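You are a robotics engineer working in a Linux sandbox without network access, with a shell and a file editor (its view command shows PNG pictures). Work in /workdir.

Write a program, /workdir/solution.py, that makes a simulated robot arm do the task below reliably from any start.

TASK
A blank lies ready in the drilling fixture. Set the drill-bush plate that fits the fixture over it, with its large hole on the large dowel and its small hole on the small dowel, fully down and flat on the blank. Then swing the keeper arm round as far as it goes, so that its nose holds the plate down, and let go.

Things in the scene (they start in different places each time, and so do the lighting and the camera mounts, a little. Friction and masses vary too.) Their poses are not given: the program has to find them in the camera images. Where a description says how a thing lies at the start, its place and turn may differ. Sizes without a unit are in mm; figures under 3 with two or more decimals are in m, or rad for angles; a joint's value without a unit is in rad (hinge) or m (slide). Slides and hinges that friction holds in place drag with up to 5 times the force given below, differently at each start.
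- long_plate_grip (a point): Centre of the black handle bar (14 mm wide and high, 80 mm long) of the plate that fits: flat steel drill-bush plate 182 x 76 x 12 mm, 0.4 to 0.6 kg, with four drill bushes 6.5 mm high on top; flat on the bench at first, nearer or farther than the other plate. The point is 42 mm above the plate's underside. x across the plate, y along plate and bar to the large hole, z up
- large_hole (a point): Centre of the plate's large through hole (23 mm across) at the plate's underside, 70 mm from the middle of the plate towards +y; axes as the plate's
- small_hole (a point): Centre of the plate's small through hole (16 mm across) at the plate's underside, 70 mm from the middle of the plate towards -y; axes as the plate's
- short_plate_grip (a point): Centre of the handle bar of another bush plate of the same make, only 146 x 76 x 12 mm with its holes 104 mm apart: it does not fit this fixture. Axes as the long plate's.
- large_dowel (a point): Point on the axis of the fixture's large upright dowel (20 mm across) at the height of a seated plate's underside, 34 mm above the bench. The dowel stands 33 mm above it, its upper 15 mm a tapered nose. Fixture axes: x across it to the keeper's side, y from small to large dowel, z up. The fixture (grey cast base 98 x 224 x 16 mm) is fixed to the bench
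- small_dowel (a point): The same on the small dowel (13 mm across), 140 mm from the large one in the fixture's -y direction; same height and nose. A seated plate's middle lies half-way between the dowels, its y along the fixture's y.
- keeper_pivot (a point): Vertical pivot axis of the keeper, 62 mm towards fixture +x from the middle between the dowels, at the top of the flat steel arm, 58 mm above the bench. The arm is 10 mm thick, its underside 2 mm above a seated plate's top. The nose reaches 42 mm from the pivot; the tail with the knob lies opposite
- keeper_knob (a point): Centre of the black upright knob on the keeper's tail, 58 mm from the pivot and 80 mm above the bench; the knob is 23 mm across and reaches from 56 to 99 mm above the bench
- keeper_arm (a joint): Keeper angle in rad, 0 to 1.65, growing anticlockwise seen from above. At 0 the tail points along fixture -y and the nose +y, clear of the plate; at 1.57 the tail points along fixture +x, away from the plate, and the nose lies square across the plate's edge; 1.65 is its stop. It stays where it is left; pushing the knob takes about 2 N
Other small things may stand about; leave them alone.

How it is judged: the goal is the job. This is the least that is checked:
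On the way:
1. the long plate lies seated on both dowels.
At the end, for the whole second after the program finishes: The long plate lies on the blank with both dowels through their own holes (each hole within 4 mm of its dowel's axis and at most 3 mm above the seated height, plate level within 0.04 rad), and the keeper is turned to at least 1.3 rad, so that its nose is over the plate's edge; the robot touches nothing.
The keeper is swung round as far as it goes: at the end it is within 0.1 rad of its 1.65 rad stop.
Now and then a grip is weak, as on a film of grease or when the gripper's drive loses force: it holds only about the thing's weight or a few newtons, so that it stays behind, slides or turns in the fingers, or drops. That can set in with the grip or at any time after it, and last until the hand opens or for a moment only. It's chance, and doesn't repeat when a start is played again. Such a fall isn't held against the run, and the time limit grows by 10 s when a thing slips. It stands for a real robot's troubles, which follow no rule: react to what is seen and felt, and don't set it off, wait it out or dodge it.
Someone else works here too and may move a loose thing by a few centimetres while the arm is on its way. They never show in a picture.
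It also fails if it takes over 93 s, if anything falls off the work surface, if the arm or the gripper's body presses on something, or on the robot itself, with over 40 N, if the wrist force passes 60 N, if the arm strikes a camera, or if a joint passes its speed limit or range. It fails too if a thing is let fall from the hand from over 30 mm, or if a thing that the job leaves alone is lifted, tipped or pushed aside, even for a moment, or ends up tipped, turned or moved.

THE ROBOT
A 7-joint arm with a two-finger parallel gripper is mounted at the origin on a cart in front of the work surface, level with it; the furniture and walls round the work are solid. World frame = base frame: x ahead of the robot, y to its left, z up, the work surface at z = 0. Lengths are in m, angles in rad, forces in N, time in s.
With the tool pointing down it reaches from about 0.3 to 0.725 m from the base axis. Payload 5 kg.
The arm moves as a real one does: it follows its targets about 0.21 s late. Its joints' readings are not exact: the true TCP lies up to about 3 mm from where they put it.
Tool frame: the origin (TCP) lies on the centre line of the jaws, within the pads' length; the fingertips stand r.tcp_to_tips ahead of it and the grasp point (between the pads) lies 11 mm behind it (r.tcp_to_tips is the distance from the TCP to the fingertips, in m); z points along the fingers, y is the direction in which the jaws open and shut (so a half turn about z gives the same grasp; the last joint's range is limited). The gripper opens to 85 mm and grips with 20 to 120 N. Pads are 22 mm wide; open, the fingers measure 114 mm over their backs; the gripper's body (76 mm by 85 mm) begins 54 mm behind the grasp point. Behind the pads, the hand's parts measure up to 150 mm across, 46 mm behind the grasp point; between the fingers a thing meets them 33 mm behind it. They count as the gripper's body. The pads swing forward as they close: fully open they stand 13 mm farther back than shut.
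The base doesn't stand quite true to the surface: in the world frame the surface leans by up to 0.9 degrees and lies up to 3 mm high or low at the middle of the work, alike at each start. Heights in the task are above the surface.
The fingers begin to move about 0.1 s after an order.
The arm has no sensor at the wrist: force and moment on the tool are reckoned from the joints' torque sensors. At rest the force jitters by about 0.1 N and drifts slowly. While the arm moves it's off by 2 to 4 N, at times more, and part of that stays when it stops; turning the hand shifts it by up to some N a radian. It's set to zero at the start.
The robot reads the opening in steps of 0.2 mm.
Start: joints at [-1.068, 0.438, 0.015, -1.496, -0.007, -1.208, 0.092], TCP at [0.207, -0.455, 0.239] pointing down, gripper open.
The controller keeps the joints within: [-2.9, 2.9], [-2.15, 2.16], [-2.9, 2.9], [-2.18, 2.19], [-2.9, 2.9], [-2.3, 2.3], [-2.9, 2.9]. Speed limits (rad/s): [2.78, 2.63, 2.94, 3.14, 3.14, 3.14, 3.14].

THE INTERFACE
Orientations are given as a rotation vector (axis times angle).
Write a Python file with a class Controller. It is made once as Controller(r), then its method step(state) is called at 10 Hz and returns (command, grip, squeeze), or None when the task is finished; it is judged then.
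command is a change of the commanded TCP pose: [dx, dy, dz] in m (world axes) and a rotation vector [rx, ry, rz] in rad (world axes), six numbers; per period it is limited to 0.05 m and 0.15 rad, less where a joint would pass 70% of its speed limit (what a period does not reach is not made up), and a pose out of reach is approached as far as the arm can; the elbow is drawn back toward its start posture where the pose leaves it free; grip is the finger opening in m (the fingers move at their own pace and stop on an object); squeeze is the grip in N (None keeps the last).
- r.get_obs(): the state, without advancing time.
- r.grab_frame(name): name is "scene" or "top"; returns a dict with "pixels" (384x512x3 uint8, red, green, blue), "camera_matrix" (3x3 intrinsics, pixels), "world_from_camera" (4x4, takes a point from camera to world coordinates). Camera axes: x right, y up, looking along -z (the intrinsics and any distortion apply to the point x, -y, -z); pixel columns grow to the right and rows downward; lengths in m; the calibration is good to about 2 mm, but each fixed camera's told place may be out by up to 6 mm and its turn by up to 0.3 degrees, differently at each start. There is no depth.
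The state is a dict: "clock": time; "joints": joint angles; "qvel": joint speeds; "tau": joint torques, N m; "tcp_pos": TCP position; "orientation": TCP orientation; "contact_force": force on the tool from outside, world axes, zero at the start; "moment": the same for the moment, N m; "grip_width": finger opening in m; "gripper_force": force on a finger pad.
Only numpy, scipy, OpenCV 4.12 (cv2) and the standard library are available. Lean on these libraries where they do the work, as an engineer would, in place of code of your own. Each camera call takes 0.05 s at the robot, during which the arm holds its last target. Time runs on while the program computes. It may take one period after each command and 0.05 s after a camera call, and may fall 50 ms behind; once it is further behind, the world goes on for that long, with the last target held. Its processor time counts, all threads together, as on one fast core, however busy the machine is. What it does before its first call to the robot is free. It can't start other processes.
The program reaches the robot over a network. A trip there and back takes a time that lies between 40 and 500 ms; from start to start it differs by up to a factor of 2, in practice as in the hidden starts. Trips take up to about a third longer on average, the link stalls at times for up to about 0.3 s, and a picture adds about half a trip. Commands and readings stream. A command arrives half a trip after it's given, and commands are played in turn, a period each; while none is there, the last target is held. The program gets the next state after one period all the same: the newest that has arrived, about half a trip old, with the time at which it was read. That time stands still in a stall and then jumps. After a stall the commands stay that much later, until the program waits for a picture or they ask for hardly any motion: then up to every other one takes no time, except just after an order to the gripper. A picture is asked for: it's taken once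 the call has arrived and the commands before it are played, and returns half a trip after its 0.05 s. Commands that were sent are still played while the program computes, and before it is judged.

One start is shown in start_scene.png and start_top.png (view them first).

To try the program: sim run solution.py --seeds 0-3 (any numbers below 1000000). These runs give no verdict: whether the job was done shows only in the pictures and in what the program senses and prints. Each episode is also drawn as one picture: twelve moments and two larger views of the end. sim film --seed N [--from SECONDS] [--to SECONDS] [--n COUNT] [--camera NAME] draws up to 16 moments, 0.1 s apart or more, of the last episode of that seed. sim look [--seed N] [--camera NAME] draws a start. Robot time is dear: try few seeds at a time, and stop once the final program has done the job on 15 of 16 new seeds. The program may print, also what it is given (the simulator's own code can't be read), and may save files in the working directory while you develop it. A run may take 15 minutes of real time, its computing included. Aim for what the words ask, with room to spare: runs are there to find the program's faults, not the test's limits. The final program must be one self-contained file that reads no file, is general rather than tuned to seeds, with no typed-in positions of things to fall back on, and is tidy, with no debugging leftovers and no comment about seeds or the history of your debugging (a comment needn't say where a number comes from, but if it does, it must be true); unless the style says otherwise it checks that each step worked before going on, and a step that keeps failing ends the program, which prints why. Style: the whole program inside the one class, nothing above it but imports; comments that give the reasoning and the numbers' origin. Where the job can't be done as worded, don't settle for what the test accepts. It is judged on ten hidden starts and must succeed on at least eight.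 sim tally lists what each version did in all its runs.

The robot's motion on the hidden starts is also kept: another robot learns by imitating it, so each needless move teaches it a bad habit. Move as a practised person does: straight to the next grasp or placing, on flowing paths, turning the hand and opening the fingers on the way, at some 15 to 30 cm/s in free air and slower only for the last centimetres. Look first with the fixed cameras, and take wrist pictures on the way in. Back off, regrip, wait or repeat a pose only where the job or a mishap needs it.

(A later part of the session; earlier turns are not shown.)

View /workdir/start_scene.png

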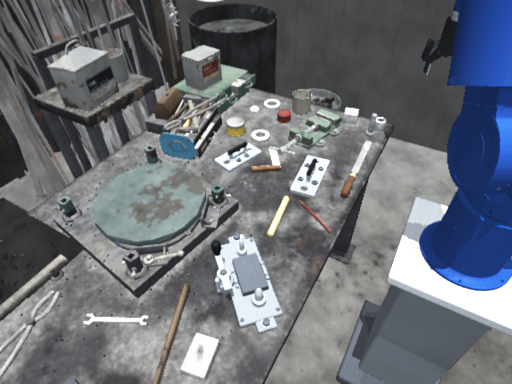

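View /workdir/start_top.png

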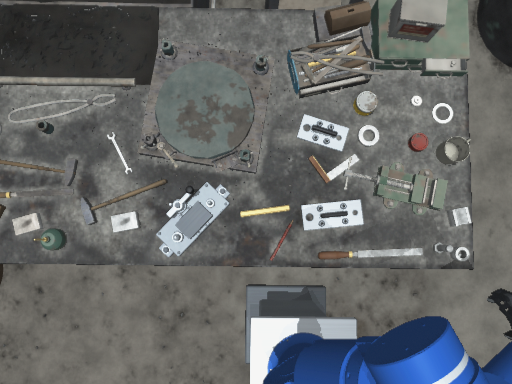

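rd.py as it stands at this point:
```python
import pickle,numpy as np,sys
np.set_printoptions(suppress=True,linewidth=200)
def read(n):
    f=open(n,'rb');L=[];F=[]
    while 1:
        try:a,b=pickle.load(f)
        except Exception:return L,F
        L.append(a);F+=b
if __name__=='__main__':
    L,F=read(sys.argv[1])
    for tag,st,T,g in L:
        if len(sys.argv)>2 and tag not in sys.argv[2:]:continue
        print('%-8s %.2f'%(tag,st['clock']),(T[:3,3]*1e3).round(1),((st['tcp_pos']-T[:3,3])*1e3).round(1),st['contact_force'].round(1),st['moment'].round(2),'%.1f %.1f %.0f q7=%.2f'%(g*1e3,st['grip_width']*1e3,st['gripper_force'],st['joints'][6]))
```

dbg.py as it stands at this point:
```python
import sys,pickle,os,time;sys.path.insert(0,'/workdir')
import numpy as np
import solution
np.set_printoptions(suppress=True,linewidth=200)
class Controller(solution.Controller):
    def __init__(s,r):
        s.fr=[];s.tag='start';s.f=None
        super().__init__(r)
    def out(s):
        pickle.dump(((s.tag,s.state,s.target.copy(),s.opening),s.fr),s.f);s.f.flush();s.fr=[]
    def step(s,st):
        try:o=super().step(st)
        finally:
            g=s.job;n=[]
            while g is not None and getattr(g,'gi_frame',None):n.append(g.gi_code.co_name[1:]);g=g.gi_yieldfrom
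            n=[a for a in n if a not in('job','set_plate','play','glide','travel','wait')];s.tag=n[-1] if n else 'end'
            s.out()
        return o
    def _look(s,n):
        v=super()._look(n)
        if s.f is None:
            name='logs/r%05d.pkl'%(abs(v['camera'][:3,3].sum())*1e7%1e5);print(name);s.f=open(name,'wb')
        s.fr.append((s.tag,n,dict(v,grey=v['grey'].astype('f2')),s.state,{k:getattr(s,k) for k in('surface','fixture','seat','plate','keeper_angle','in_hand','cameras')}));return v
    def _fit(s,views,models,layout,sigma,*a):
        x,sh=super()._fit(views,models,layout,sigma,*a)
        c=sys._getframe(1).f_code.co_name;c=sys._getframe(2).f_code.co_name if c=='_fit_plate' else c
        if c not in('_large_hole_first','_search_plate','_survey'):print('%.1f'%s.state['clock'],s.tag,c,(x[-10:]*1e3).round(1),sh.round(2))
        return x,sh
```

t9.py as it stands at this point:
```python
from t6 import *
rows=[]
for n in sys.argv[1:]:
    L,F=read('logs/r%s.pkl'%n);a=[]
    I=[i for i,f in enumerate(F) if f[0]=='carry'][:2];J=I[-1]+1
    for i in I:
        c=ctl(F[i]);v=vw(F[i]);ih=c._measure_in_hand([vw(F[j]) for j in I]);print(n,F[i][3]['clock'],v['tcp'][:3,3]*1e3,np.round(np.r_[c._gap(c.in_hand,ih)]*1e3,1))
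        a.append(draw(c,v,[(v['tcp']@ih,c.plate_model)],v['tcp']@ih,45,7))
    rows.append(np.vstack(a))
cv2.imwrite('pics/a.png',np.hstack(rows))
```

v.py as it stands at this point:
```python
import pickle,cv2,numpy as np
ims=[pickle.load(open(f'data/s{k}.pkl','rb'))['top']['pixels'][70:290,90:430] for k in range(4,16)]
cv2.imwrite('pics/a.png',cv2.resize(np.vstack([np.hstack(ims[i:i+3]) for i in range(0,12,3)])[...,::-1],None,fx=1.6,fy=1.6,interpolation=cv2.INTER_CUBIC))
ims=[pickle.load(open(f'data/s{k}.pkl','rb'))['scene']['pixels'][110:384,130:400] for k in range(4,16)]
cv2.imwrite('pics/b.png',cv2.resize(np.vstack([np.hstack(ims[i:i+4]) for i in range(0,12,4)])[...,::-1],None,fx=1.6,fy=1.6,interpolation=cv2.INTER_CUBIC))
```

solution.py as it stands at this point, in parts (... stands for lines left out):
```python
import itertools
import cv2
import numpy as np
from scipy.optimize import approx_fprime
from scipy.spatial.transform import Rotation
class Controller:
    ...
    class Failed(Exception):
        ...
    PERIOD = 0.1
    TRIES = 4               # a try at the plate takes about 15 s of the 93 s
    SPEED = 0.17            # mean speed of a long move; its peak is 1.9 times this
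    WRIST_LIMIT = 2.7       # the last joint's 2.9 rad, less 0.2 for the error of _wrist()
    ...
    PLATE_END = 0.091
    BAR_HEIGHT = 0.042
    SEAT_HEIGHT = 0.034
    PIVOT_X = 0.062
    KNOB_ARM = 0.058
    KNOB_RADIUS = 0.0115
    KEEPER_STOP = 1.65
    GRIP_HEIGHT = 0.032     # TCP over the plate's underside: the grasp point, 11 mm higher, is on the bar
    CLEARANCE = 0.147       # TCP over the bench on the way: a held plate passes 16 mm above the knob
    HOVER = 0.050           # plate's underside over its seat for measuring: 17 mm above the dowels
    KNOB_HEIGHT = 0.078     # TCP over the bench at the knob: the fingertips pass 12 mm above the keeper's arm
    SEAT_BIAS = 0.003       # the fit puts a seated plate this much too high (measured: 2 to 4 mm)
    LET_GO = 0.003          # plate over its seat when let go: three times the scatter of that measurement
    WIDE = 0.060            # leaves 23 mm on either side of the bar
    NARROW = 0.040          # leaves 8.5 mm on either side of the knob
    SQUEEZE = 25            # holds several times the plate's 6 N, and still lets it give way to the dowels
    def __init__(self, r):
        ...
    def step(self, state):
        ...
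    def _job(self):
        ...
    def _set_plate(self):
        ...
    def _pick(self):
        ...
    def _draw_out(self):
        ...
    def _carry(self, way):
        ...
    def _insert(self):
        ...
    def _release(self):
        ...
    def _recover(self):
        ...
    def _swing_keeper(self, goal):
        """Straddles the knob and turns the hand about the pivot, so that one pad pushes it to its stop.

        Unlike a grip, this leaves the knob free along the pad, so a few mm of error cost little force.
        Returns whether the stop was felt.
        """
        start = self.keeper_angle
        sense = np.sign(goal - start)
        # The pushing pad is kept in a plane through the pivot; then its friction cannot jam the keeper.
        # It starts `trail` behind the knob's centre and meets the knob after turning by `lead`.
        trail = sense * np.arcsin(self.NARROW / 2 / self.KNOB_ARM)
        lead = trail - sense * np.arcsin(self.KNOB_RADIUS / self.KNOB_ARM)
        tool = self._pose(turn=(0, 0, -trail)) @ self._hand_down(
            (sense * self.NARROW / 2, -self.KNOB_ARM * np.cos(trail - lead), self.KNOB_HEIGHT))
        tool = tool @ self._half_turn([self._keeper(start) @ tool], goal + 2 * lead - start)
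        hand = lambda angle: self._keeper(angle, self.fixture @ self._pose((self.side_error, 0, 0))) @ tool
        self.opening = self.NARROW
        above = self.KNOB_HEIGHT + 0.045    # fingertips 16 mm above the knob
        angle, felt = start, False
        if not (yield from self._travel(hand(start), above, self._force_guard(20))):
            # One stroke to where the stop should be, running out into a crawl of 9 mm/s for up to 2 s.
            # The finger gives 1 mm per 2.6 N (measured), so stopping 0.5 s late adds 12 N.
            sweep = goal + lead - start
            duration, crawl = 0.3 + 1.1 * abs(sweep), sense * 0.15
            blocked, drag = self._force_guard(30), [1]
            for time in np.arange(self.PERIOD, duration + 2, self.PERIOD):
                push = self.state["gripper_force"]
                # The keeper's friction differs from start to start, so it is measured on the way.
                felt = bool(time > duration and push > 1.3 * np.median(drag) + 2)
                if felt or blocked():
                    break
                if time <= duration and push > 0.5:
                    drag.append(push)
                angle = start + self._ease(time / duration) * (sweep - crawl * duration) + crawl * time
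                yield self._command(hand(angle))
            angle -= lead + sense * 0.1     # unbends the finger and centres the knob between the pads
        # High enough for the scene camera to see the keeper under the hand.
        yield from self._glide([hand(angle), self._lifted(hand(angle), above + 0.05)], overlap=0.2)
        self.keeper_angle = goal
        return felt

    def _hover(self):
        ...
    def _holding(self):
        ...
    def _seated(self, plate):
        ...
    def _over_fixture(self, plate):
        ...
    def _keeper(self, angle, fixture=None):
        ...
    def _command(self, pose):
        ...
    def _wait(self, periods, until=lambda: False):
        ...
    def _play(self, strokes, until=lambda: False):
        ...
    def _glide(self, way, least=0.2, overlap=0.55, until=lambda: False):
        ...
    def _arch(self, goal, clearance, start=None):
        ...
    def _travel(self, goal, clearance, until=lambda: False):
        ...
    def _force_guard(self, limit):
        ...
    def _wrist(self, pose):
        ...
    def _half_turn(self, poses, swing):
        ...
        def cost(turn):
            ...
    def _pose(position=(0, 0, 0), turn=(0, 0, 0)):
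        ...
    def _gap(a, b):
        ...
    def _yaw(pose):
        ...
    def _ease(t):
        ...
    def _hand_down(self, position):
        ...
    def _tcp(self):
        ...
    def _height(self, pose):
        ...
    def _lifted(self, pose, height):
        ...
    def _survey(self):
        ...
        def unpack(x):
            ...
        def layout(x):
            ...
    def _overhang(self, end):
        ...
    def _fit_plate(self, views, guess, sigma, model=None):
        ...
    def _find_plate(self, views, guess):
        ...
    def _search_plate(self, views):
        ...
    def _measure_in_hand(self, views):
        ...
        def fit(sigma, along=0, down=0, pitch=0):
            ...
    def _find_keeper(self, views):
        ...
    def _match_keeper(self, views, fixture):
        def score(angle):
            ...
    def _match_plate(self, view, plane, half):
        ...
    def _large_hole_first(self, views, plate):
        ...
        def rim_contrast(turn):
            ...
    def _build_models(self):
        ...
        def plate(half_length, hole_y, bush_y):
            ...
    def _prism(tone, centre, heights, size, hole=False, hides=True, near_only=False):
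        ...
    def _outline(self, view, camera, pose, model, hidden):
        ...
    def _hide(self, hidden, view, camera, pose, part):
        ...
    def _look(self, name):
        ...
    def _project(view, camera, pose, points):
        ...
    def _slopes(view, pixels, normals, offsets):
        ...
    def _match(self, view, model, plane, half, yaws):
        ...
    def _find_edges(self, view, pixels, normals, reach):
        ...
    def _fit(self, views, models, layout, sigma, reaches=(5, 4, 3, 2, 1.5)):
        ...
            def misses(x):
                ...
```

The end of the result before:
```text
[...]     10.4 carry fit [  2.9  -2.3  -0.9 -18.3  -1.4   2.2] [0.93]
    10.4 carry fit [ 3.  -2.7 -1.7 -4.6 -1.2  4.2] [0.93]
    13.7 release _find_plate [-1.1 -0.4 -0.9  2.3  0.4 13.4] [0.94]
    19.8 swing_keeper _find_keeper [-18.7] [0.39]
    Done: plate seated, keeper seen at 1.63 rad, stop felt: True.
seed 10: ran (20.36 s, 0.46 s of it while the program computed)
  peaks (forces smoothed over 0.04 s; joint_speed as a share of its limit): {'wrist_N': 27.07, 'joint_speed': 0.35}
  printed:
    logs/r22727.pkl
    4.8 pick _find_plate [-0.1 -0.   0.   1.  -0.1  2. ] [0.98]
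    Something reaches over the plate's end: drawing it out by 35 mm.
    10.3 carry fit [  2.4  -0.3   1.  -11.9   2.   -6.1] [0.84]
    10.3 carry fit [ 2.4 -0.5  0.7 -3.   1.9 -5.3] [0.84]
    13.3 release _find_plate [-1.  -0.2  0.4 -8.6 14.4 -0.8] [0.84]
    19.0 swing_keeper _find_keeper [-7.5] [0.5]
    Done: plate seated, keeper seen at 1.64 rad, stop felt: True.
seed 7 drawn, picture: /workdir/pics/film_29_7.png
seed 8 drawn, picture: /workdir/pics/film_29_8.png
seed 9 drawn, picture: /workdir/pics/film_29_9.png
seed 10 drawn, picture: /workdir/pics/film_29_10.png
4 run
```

```bash
cd /workdir; cat > pl.py <<'E'
import sys,numpy as np,matplotlib;matplotlib.use('agg');import matplotlib.pyplot as p
from rd import read
N=sys.argv[1:];f,A=p.subplots(len(N),1,figsize=(18,3.2*len(N)),squeeze=False)
for n,a in zip(N,A[:,0]):
    L,F=read('logs/r%s.pkl'%n);t=[l[1]['clock'] for l in L]
    a.plot(t,[l[1]['contact_force'] for l in L]);a.plot(t,[l[1]['gripper_force'] for l in L],'k');a.plot(t,[l[1]['tcp_pos'][2]*200 for l in L],'m--');a.set_ylabel(n);a.grid()
    for i,l in enumerate(L):
        if i==0 or l[0]!=L[i-1][0]:a.text(t[i],35,l[0])
p.tight_layout();p.savefig('pics/a.png',dpi=90)
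E
python3 pl.py 47078 68485 97528 22727
```

View /workdir/pics/a.png

```text
Traceback (most recent call last):
  File "/workdir/pl.py", line 1, in <module>
    import sys,numpy as np,matplotlib;matplotlib.use('agg');import matplotlib.pyplot as p
    ^^^^^^^^^^^^^^^^^^^^^^^^^^^^^^^^^
ModuleNotFoundError: No module named 'matplotlib'
```

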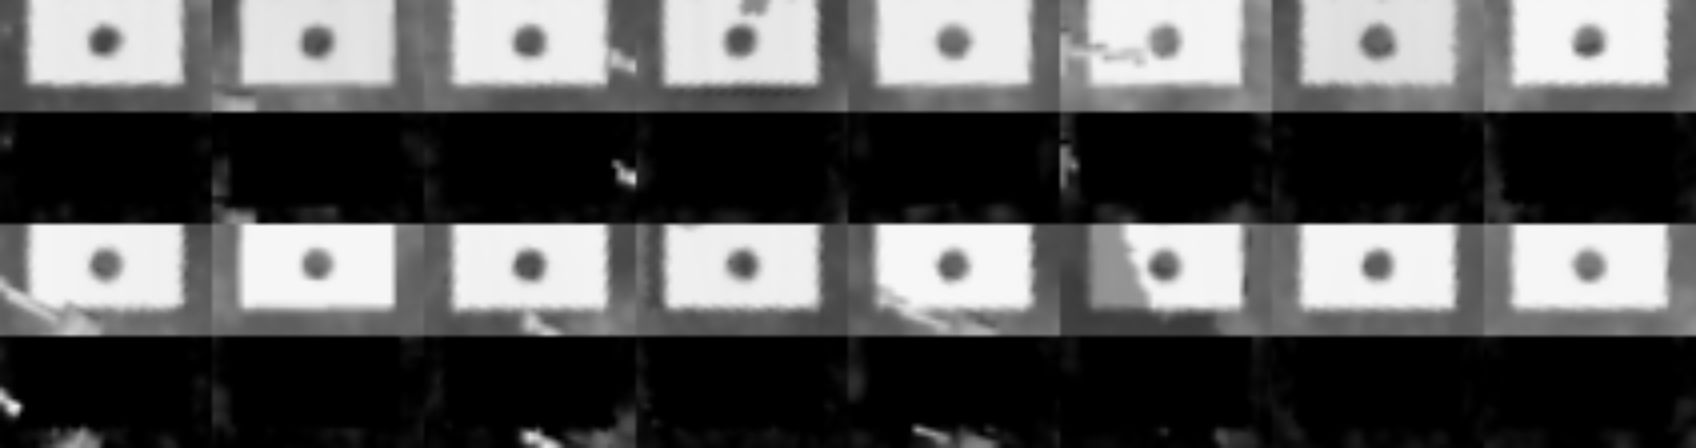

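```bash
cd /workdir; cat > pl.py <<'E'
import sys,numpy as np,cv2
from rd import read
R=[]
for n in sys.argv[1:]:
    L,F=read('logs/r%s.pkl'%n);t=np.array([l[1]['clock'] for l in L]);k=1750/max(t[-1],21);im=np.full((300,1800,3),255,'u1')
    for v in range(-30,41,10):cv2.line(im,(0,170-4*v),(1800,170-4*v),(220,)*3);cv2.putText(im,str(v),(0,170-4*v),0,.4,(0,0,0))
    for v in range(int(t[-1])+1):cv2.putText(im,str(v),(int(v*k),298),0,.4,(0,0,0))
    Y=np.array([[*l[1]['contact_force'],l[1]['gripper_force'],l[1]['tcp_pos'][2]*200-30] for l in L])
    for y,c in zip(Y.T,((0,0,255),(0,160,0),(255,0,0),(0,0,0),(255,0,255))):cv2.polylines(im,[np.int32(np.c_[t*k,170-4*y])],False,c,1,16)
    for i,l in enumerate(L):
        if i==0 or l[0]!=L[i-1][0]:cv2.putText(im,'|'+l[0]+(n if i==0 else ''),(int(t[i]*k),14),0,.5,(0,0,0))
    R.append(im)
cv2.imwrite('pics/a.png',np.vstack(R))
E
python3 pl.py 47078 68485 97528 22727
```

View /workdir/pics/a.png

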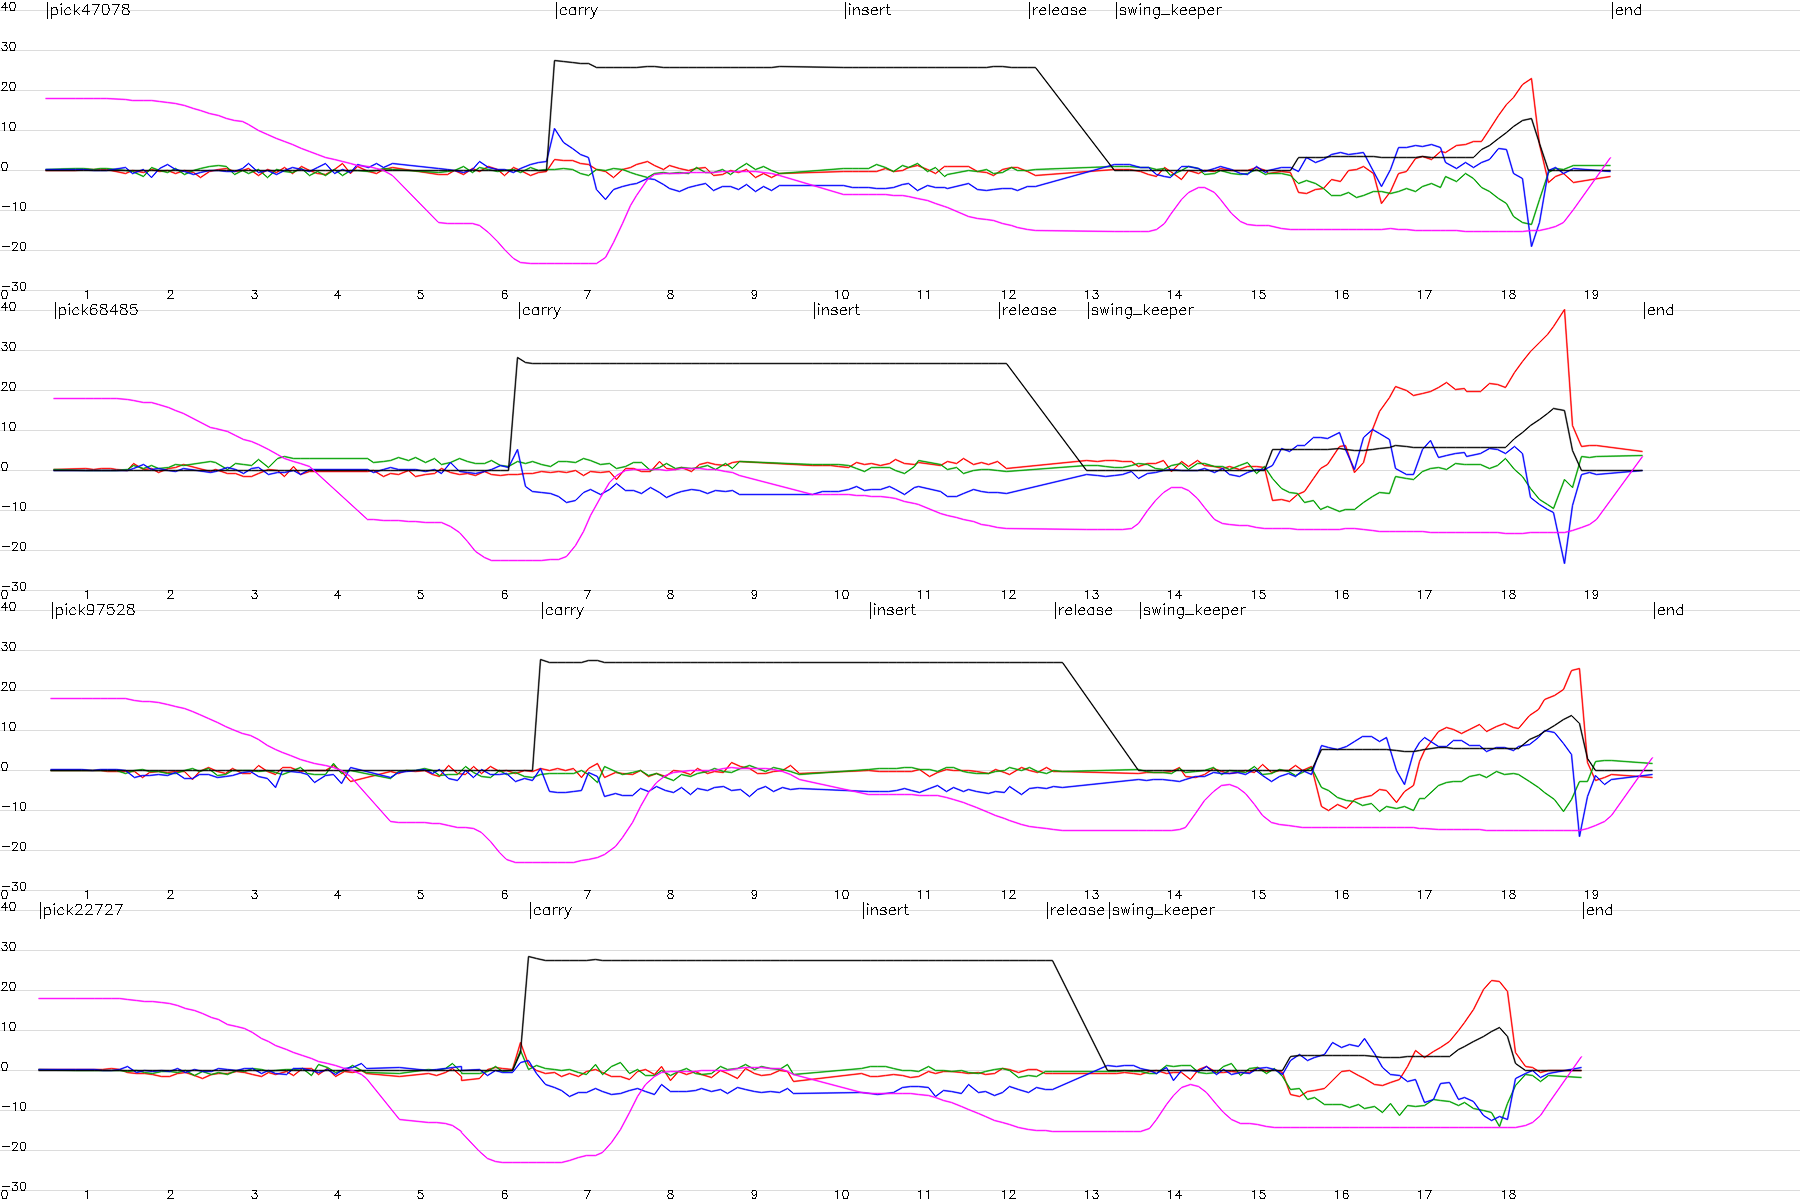

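```bash
cd /workdir; sed -i 's/push > 1.3 \* np.median(drag) + 2)/push > 1.15 * np.median(drag) + 1.3)/' solution.py
cat > mkdrop.sh <<'E'
cat > drop_$1.py <<F
import sys;sys.path.insert(0,'/workdir')
import dbg,numpy as np
class Controller(dbg.Controller):
    n=0
    def step(s,st):
        o=super().step(st)
        if o is None or s.n>3:return o
        d=np.linalg.norm(s.target[:2,3]-s.seat[:2,3])
        if s.n or ($2):
            s.n+=1;return o[0],.024,o[2]
        return o
F
E
sh mkdrop.sh a "s.tag=='carry' and d<.2"; sh mkdrop.sh b "s.tag=='carry' and d<.06"; sh mkdrop.sh c "s.tag=='insert'"
sim run drop_a.py --seeds 4-4; sim run drop_b.py --seeds 12-12; sim run drop_c.py --seeds 13-13
```

```text
seed 4: stopped at 17.56 s: the force at the wrist passed 60 N (17.56 s, 0.92 s of it while the program computed)
  peaks (forces smoothed over 0.04 s; joint_speed as a share of its limit): {'wrist_N': 73.64, 'joint_speed': 0.29}
  printed:
    logs/r47146.pkl
    5.2 pick _find_plate [ 0.1  0.1  0.  -1.  -0.6  8.8] [0.95]
    Something reaches over the plate's end: drawing it out by 43 mm.
    8.9 s: the plate slipped out of the fingers.
    14.0 recover _find_plate [  5.6  -5.8  -0.6  -8.2 -33.1 -54.3] [0.23]
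    14.0 recover _find_plate [  -1.7    1.9   -2.8   29.7   -5.2 -106.9] [0.39]
    14.0 recover _find_keeper [5.6] [0.93]
    16.8 pick _find_plate [-0.4  0.2 -0.   0.  -0.2  7.2] [0.89]
seed 4 drawn, picture: /workdir/pics/film_30_4.png
1 run
seed 12: ran (25.2 s, 1.07 s of it while the program computed)
  peaks (forces smoothed over 0.04 s; joint_speed as a share of its limit): {'wrist_N': 28.67, 'joint_speed': 0.34}
  printed:
    logs/r94689.pkl
    4.9 pick _find_plate [-0.   0.2  0.  -0.3 -0.9 -2.3] [0.97]
    Something reaches over the plate's end: drawing it out by 35 mm.
    8.4 s: the plate slipped out of the fingers.
    9.3 recover _find_plate [-10.1  -4.9  -0.1  -1.5  -1.5 119.9] [0.07]
    9.3 recover _find_plate [-2.8 -4.9 -1.5 26.5 21.3 32.9] [0.25]
    9.3 recover _find_keeper [21.2] [0.69]
    11.4 pick _find_plate [ 0.2  0.1  0.  -0.2 -0.1 -0.8] [0.99]
    14.9 carry fit [  1.3  -0.2   0.4 -26.7  -0.6  -1.1] [0.94]
    14.9 carry fit [ 1.2 -0.7 -0.6 -5.3 -1.7 -2.2] [0.94]
    17.9 release _find_plate [ -0.2  -0.8   0.3 -19.1   9.7   0.3] [0.88]
    23.8 swing_keeper _find_keeper [28.4] [0.44]
    Done: plate seated, keeper seen at 1.60 rad, stop felt: True.
seed 12 drawn, picture: /workdir/pics/film_31_12.png
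1 run
seed 13: ran (24.4 s, 0.68 s of it while the program computed)
  peaks (forces smoothed over 0.04 s; joint_speed as a share of its limit): {'wrist_N': 44.0, 'joint_speed': 0.33}; upsets: ['long_plate was moved 32 mm at 3.1 s']
  printed:
    logs/r90714.pkl
    4.7 pick _find_plate [-1.2 15.1 -0.   0.2 -0.3 32.3] [0.24]
    4.7 pick _find_plate [-0.2 -4.2  0.  -0.5 -0.6 -8.4] [0.98]
    The plate has been moved by 32 mm.
    Something reaches over the plate's end: drawing it out by 35 mm.
    9.9 carry fit [ 1.7  0.2 -0.5 12.2 -1.  -8.2] [0.97]
    9.9 carry fit [ 1.7  0.4 -0.3  2.9 -0.2 -7.8] [0.97]
    10.3 s: the plate slipped out of the fingers.
    15.6 recover _find_plate [  1.5   8.1  -0.1 -30.2   1.1 200.5] [0.17]
    15.6 recover _find_plate [ -3.1  -1.9  -0.6   4.4  32.2 -37.1] [0.42]
    15.6 recover _find_keeper [42.1] [0.93]
    23.0 swing_keeper _find_keeper [-24.7] [0.39]
    Done: plate seated, keeper seen at 1.63 rad, stop felt: True.
seed 13 drawn, picture: /workdir/pics/film_32_13.png
1 run
```

View /workdir/pics/film_30_4.png

```bash
cd /workdir; python3 rd.py logs/r47146.pkl | awk '$2>6.3&&$2<14.2||$2>16' | cut -c1-150; python3 pl.py 47146 94689 90714
```

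View /workdir/pics/a.png

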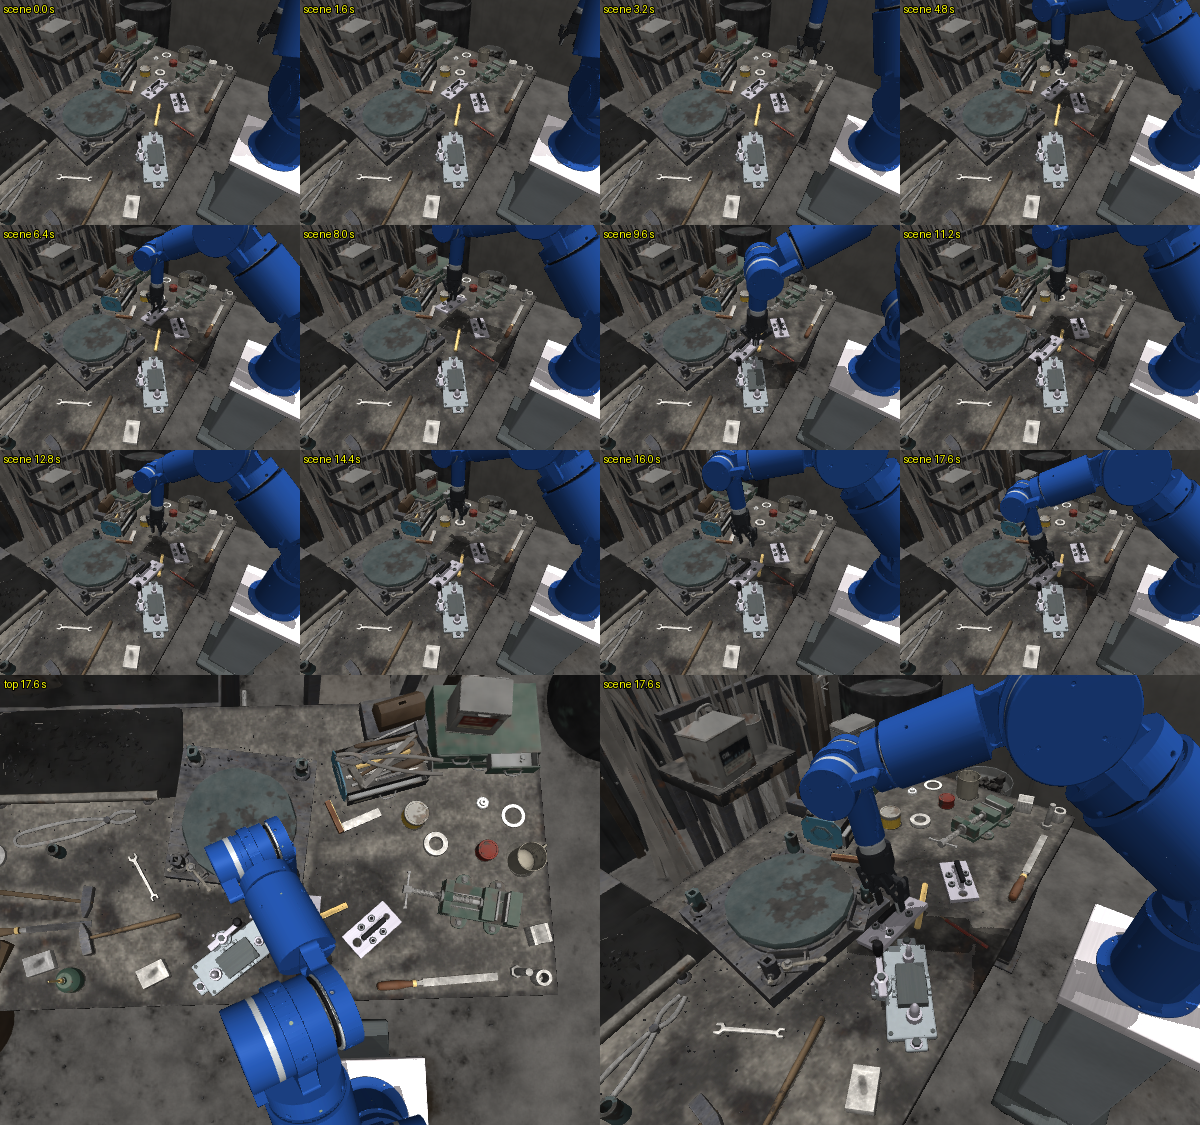

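```text
pick     6.41 [651.3 -64.1  33.9] [ 0.1 -0.  -0.7] [ 0.5 -0.1  1.8] [ 0.09 -0.02 -0.02] 0.0 30.5 0 q7=1.73
pick     6.50 [651.3 -64.1  33.9] [ 0.3 -0.2 -0.7] [3.1 0.  2.5] [ 0.05 -0.41  0.  ] 0.0 16.7 1 q7=1.73
carry    6.60 [651.3 -65.1  36.5] [ 0.4  0.7 -3.2] [0.3 1.1 9.8] [ 0.21 -0.   -0.16] 0.0 13.5 26 q7=1.73
carry    6.70 [651.1 -66.7  43.9] [  0.5   2.4 -10.6] [0.9 1.2 9.6] [ 0.23 -0.09 -0.13] 0.0 13.5 26 q7=1.73
carry    6.80 [651.9 -59.8  46.6] [ -0.2  -4.5 -13.3] [0.9 1.2 9.7] [ 0.24 -0.09 -0.14] 0.0 13.5 26 q7=1.73
carry    6.89 [653.4 -46.   46.9] [ -1.7 -18.5 -13.6] [0.9 2.5 8.3] [ 0.47 -0.11 -0.13] 0.0 13.5 26 q7=1.73
carry    7.00 [654.8 -32.8  52.1] [ -3.2 -33.2 -18.8] [ 1.1  5.3 19.8] [ 0.9  -0.13 -0.12] 0.0 13.5 28 q7=1.73
carry    7.11 [655.5 -26.5  65.5] [ -4.3 -40.  -31.5] [ 4.   2.6 -0.6] [ 0.03 -0.61 -0.05] 0.0 13.5 25 q7=1.69
carry    7.20 [655.5 -26.   85.6] [ -5.5 -39.7 -48.9] [ 2.2 -3.6 -5.2] [-0.96 -0.45 -0.05] 0.0 13.5 25 q7=1.67
carry    7.31 [655.2 -25.5 108.3] [ -4.1 -33.6 -66.3] [ 0.3  0.5 -7.9] [ 0.3  -0.03 -0.19] 0.0 13.5 25 q7=1.67
carry    7.39 [653.8 -23.5 128.2] [ -1.9 -27.6 -82.3] [-0.1  2.4 -8.1] [ 0.48  0.   -0.2 ] 0.0 13.5 26 q7=1.67
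carry    7.49 [650.8 -19.1 141.3] [  0.3 -21.2 -88.8] [ 0.3  2.6 -6. ] [ 0.25 -0.08 -0.04] 0.0 13.5 26 q7=1.68
carry    7.60 [645.8 -11.9 146.4] [  6.1 -18.7 -78.9] [ 1.3  2.5 -6.1] [ 0.09 -0.21 -0.13] 0.0 13.5 26 q7=1.69
carry    7.70 [638.7  -1.4 146.7] [ 15.5 -25.3 -59.2] [ 1.5  2.8 -4.5] [ 0.19 -0.21 -0.15] 0.0 13.5 26 q7=1.70
carry    7.80 [629.4  12.2 146.7] [ 25.2 -37.8 -38.4] [ 2.1  1.3 -4.1] [-0.01 -0.29 -0.17] 0.0 13.5 26 q7=1.70
carry    7.90 [617.9  29.1 146.7] [ 35.7 -52.5 -20.5] [-0.1  2.  -2.9] [ 0.15  0.05 -0.05] 0.0 13.5 26 q7=1.70
carry    8.00 [604.4  48.8 146.7] [ 48.2 -67.4  -7.3] [ 1.8  2.7 -3.8] [ 0.22 -0.26 -0.21] 0.0 13.5 26 q7=1.70
carry    8.10 [589.2  70.9 146.6] [ 59.1 -80.7  -0.7] [ 1.8  0.5 -3.5] [-0.1  -0.22 -0.1 ] 0.0 13.5 27 q7=1.70
carry    8.20 [572.7  95.1 146.6] [ 63.1 -91.2  -0.7] [ 1.1  2.3 -4.3] [ 0.19 -0.17 -0.21] 0.0 13.5 26 q7=1.70
carry    8.30 [555.3 120.5 146.6] [  71.1 -100.9   -0.6] [ 0.3  2.6 -3. ] [ 0.29 -0.   -0.1 ] 0.0 13.5 26 q7=1.69
carry    8.39 [537.4 146.7 146.6] [  78.8 -112.3   -0. ] [ 2.2  1.6 -3.1] [ 0.14 -0.3  -0.19] 0.0 13.5 26 q7=1.69
carry    8.50 [519.5 172.9 146.5] [  82.4 -118.3    0.4] [ 1.2  0.6 -4.2] [-0.06 -0.2  -0.1 ] 0.0 13.5 26 q7=1.68
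carry    8.59 [502.  198.5 146.5] [  86.2 -123.9    0.7] [ 1.3  1.2 -3.6] [ 0.1  -0.19 -0.12] 0.0 13.5 26 q7=1.68
carry    8.70 [485.4 222.7 146.5] [  85.  -121.8    0.9] [ 0.9  0.8 -3.3] [ 0.05 -0.12 -0.09] 0.0 13.5 26 q7=1.68
carry    8.81 [470.2 245.1 146.5] [  81.  -115.8    1. ] [ 1.7 -0.5 -3.7] [-0.18 -0.31 -0.07] 0.0 14.0 5 q7=1.68
recover  8.91 [470.2 245.1 146.5] [ 63.1 -90.    1.2] [ 0.9 -0.2  0.4] [-0.05 -0.13 -0.03] 0.0 23.9 0 q7=1.69
recover  9.00 [470.2 245.1 146.5] [ 46.8 -66.6   1.5] [ 1.8  0.6 -0.3] [ 0.03 -0.28 -0.09] 0.0 23.9 0 q7=1.70
recover  9.10 [470.2 245.1 146.5] [ 29.4 -42.6   1.6] [1.7 1.6 1.6] [ 0.26 -0.18 -0.15] 0.0 23.9 0 q7=1.71
recover  9.21 [470.2 245.1 146.5] [ 12.  -18.8   1.7] [1.  2.7 2.1] [ 0.38 -0.1  -0.14] 0.0 23.4 0 q7=1.72
recover  9.30 [470.4 244.8 146.5] [ 1.8 -4.1  1.8] [0.1 1.6 0.6] [ 0.17 -0.06 -0.07] 0.0 10.7 0 q7=1.73
recover  9.40 [471.5 242.8 146.5] [-2.5  4.9  1.6] [0.6 2.6 0.4] [ 0.34 -0.1  -0.13] 0.0 0.2 0 q7=1.73
recover  9.50 [474.3 237.9 146.5] [-4.5  8.5  1.8] [ 0.8  1.  -0.1] [ 0.11 -0.12 -0.06] 0.0 0.0 0 q7=1.73
recover  9.61 [479.3 229.5 146.5] [-8.  13.4  2.2] [ 2.1 -0.2  0.1] [-0.02 -0.3  -0.06] 0.0 0.0 0 q7=1.73
recover  9.70 [486.6 217.1 146.5] [-15.   24.6   2.4] [ 2.4  0.3 -0.4] [ 0.04 -0.38 -0.09] 0.0 0.0 0 q7=1.73
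recover  9.79 [496.1 200.7 146.5] [-25.   40.8   2.5] [ 2.5  0.1 -0.5] [-0.03 -0.43 -0.07] 0.0 0.0 0 q7=1.72
recover  9.88 [507.9 180.8 146.6] [-37.1  59.4   1.6] [ 1.2 -0.   0.8] [ 0.03 -0.15 -0.05] 0.0 0.0 0 q7=1.72
recover  10.00 [521.4 157.7 146.6] [-47.5  79.7   0.8] [ 0.1  1.5 -1.1] [ 0.15 -0.1  -0.07] 0.0 0.0 0 q7=1.71
recover  10.09 [536.3 132.2 146.6] [-56.8  98.9   0.5] [1.1 0.9 0. ] [ 0.09 -0.2  -0.05] 0.0 0.0 0 q7=1.71
recover  10.19 [552.1 105.3 146.7] [-63.4 113.5   0.4] [1.2 3.2 0.3] [ 0.42 -0.16 -0.14] 0.0 0.0 0 q7=1.70
recover  10.31 [568.2  77.8 146.7] [-68.2 119.7   0.5] [ 1.5  0.9 -0.2] [ 0.1  -0.24 -0.09] 0.0 0.0 0 q7=1.69
recover  10.38 [584.   50.8 146.8] [-76.  133.    0.6] [-0.1  0.9 -1. ] [ 0.07 -0.03 -0.01] 0.0 0.0 0 q7=1.68
recover  10.49 [599.   25.2 146.8] [-75.6 132.5   0.7] [0.5 1.5 0.7] [ 0.23 -0.04 -0.09] 0.0 0.0 0 q7=1.67
recover  10.60 [612.6   1.9 146.8] [-73.4 129.    0.8] [ 0.   2.3 -0.4] [ 0.32 -0.02 -0.09] 0.0 0.0 0 q7=1.67
recover  10.69 [624.5 -18.3 146.9] [-71.1 125.    0.9] [ 0.4  1.5 -0.7] [ 0.2  -0.09 -0.08] 0.0 0.0 0 q7=1.66
recover  10.80 [634.3 -35.  146.9] [-63.9 112.7   0.9] [1.9 1.2 1.4] [ 0.26 -0.22 -0.12] 0.0 0.0 0 q7=1.66
recover  10.88 [641.7 -47.7 146. ] [-58.6 103.7   1.7] [ 1.1  3.2 -0.3] [ 0.49 -0.18 -0.18] 0.0 0.0 0 q7=1.66
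recover  11.01 [646.9 -56.5 139. ] [-45.8  81.2   8.4] [1.3 1.4 0.2] [ 0.23 -0.17 -0.11] 0.0 0.0 0 q7=1.66
recover  11.10 [649.8 -61.6 123.9] [-36.9  63.   23.7] [ 0.4  2.4 -0.3] [ 0.37 -0.05 -0.1 ] 0.0 0.0 0 q7=1.66
recover  11.18 [651.1 -63.7 102.8] [-28.9  45.6  44.9] [ 0.8  0.9 -0.2] [ 0.19 -0.12 -0.07] 0.0 0.0 0 q7=1.67
recover  11.30 [651.3 -64.1  80.4] [-18.1  24.8  66.8] [0.2 2.  0.3] [ 0.36 -0.02 -0.08] 0.0 0.0 0 q7=1.68
recover  11.41 [651.3 -64.1  61.7] [-9.8 11.6 81.9] [ 1.   1.9 -0.6] [ 0.28 -0.17 -0.1 ] 0.0 0.0 0 q7=1.69
recover  11.51 [651.3 -64.1  50.5] [-6.6  4.2 84.3] [1.6 1.4 1.4] [ 0.3  -0.18 -0.1 ] 0.0 0.0 0 q7=1.69
recover  11.59 [651.3 -64.1  47. ] [-4.5  2.  75.5] [1.  1.3 0.9] [ 0.24 -0.17 -0.11] 0.0 0.0 0 q7=1.70
recover  11.70 [651.3 -64.1  46.9] [ 1.1  0.7 56.7] [1.5 1.  1.1] [ 0.2  -0.16 -0.08] 0.0 0.0 0 q7=1.70
recover  11.79 [651.3 -64.1  46.9] [ 1.2  0.2 38.2] [1.7 1.4 0.1] [ 0.25 -0.24 -0.11] 0.0 0.0 0 q7=1.70
recover  11.91 [651.3 -64.1  46.9] [ 0.2 -0.2 18.1] [1.5 1.9 0.4] [ 0.35 -0.2  -0.12] 0.0 0.0 0 q7=1.70
recover  11.99 [651.3 -64.1  46.9] [-0.4 -1.   8.9] [ 1.2  1.6 -0.5] [ 0.26 -0.18 -0.11] 40.0 0.0 0 q7=1.71
recover  12.11 [651.3 -64.1  46.9] [-0.3 -1.   3.5] [ 2.   2.  -0.7] [ 0.3  -0.31 -0.17] 40.0 0.0 0 q7=1.71
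recover  12.20 [651.3 -64.1  46.9] [ 0.5 -0.4  2.6] [ 1.9  3.1 -0.6] [ 0.44 -0.31 -0.17] 40.0 0.0 0 q7=1.71
recover  12.30 [651.3 -64.1  46.9] [ 0.7 -0.2  2. ] [ 2.   2.4 -0. ] [ 0.37 -0.33 -0.17] 40.0 0.0 0 q7=1.71
recover  12.41 [651.3 -64.1  46.9] [ 0.5 -0.4  1.5] [1.5 3.7 0.9] [ 0.61 -0.2  -0.18] 40.0 14.5 0 q7=1.71
recover  12.51 [651.3 -64.1  48.4] [ 0.3 -0.4 -0.5] [2.  3.2 0.3] [ 0.5  -0.29 -0.19] 40.0 29.5 0 q7=1.71
recover  12.60 [651.3 -64.1  56.6] [ 0.2 -0.4 -8.9] [1.1 3.4 0.1] [ 0.55 -0.17 -0.16] 40.0 39.8 0 q7=1.71
recover  12.70 [651.3 -64.1  72.8] [  0.1  -0.3 -25.4] [1.  2.9 1. ] [ 0.52 -0.11 -0.13] 40.0 39.9 0 q7=1.71
recover  12.78 [651.3 -64.1  94.4] [ -0.   -0.3 -47.2] [1.2 2.1 1. ] [ 0.38 -0.16 -0.13] 40.0 39.9 0 q7=1.72
recover  12.88 [651.3 -64.1 116.6] [ -0.1  -0.3 -69.6] [0.9 2.4 0.3] [ 0.39 -0.13 -0.11] 40.0 39.9 0 q7=1.72
recover  13.01 [651.3 -64.1 134.3] [ -0.2   0.  -86.9] [1.8 2.4 0.2] [ 0.43 -0.19 -0.12] 40.0 39.9 0 q7=1.72
recover  13.10 [651.3 -64.1 144.3] [ -4.6   0.3 -91. ] [ 0.1  1.8 -1.4] [ 0.28 -0.07 -0.08] 40.0 39.9 0 q7=1.72
recover  13.19 [651.3 -64.1 146.9] [ -4.2   0.2 -77.8] [1.  2.9 0.6] [ 0.51 -0.14 -0.15] 40.0 39.9 0 q7=1.72
recover  13.28 [651.3 -64.1 146.9] [ -1.7  -0.1 -59.1] [ 0.5  2.2 -0.3] [ 0.33 -0.09 -0.09] 40.0 39.9 0 q7=1.72
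pick     14.03 [651.1 -63.5 146.9] [-0.1 -0.9 -0.5] [1.8 1.6 0.7] [ 0.28 -0.25 -0.13] 60.0 39.9 0 q7=1.72
pick     16.12 [563.8 193.   96.9] [  9.9 -28.   54.3] [0.7 2.8 1. ] [ 0.4  -0.22 -0.19] 60.0 60.1 0 q7=2.08
pick     16.23 [563.8 193.   92.5] [  5.6 -13.6  54.5] [-0.1  0.9  0.4] [ 0.1  -0.13 -0.04] 60.0 60.1 0 q7=2.10
pick     16.32 [563.8 193.   92.4] [ 2.7 -7.8 48.3] [0.8 1.5 2. ] [ 0.29 -0.17 -0.13] 60.0 60.1 0 q7=2.11
pick     16.77 [563.5 193.   91.3] [-0.9  1.1  3.7] [1.  1.3 0.2] [ 0.22 -0.28 -0.13] 60.0 60.1 0 q7=2.12
pick     16.90 [562.  193.   85.4] [1.4 1.8 8.6] [0.  1.1 0.3] [ 0.18 -0.15 -0.06] 60.0 60.1 0 q7=2.12
pick     17.01 [559.3 193.   74.6] [ 4.3  1.7 19.1] [-0.2  1.6  0.8] [ 0.26 -0.11 -0.1 ] 60.0 60.1 0 q7=2.12
pick     17.08 [556.  193.   61.8] [ 7.8  0.9 31.7] [0.5 3.1 1.2] [ 0.5  -0.16 -0.22] 60.0 60.1 0 q7=2.12
pick     17.21 [553.2 193.   51. ] [10.8  0.3 41.7] [0.8 1.  1.3] [ 0.2  -0.2  -0.11] 60.0 60.1 0 q7=2.12
pick     17.31 [551.7 193.   45.1] [11.8  0.4 44. ] [0.6 2.8 1.9] [ 0.46 -0.14 -0.2 ] 60.0 60.1 0 q7=2.12
pick     17.41 [551.4 193.   44. ] [10.2 -0.1 37.2] [ 1.6  1.3 -0. ] [ 0.16 -0.42 -0.17] 60.0 60.1 0 q7=2.12
```

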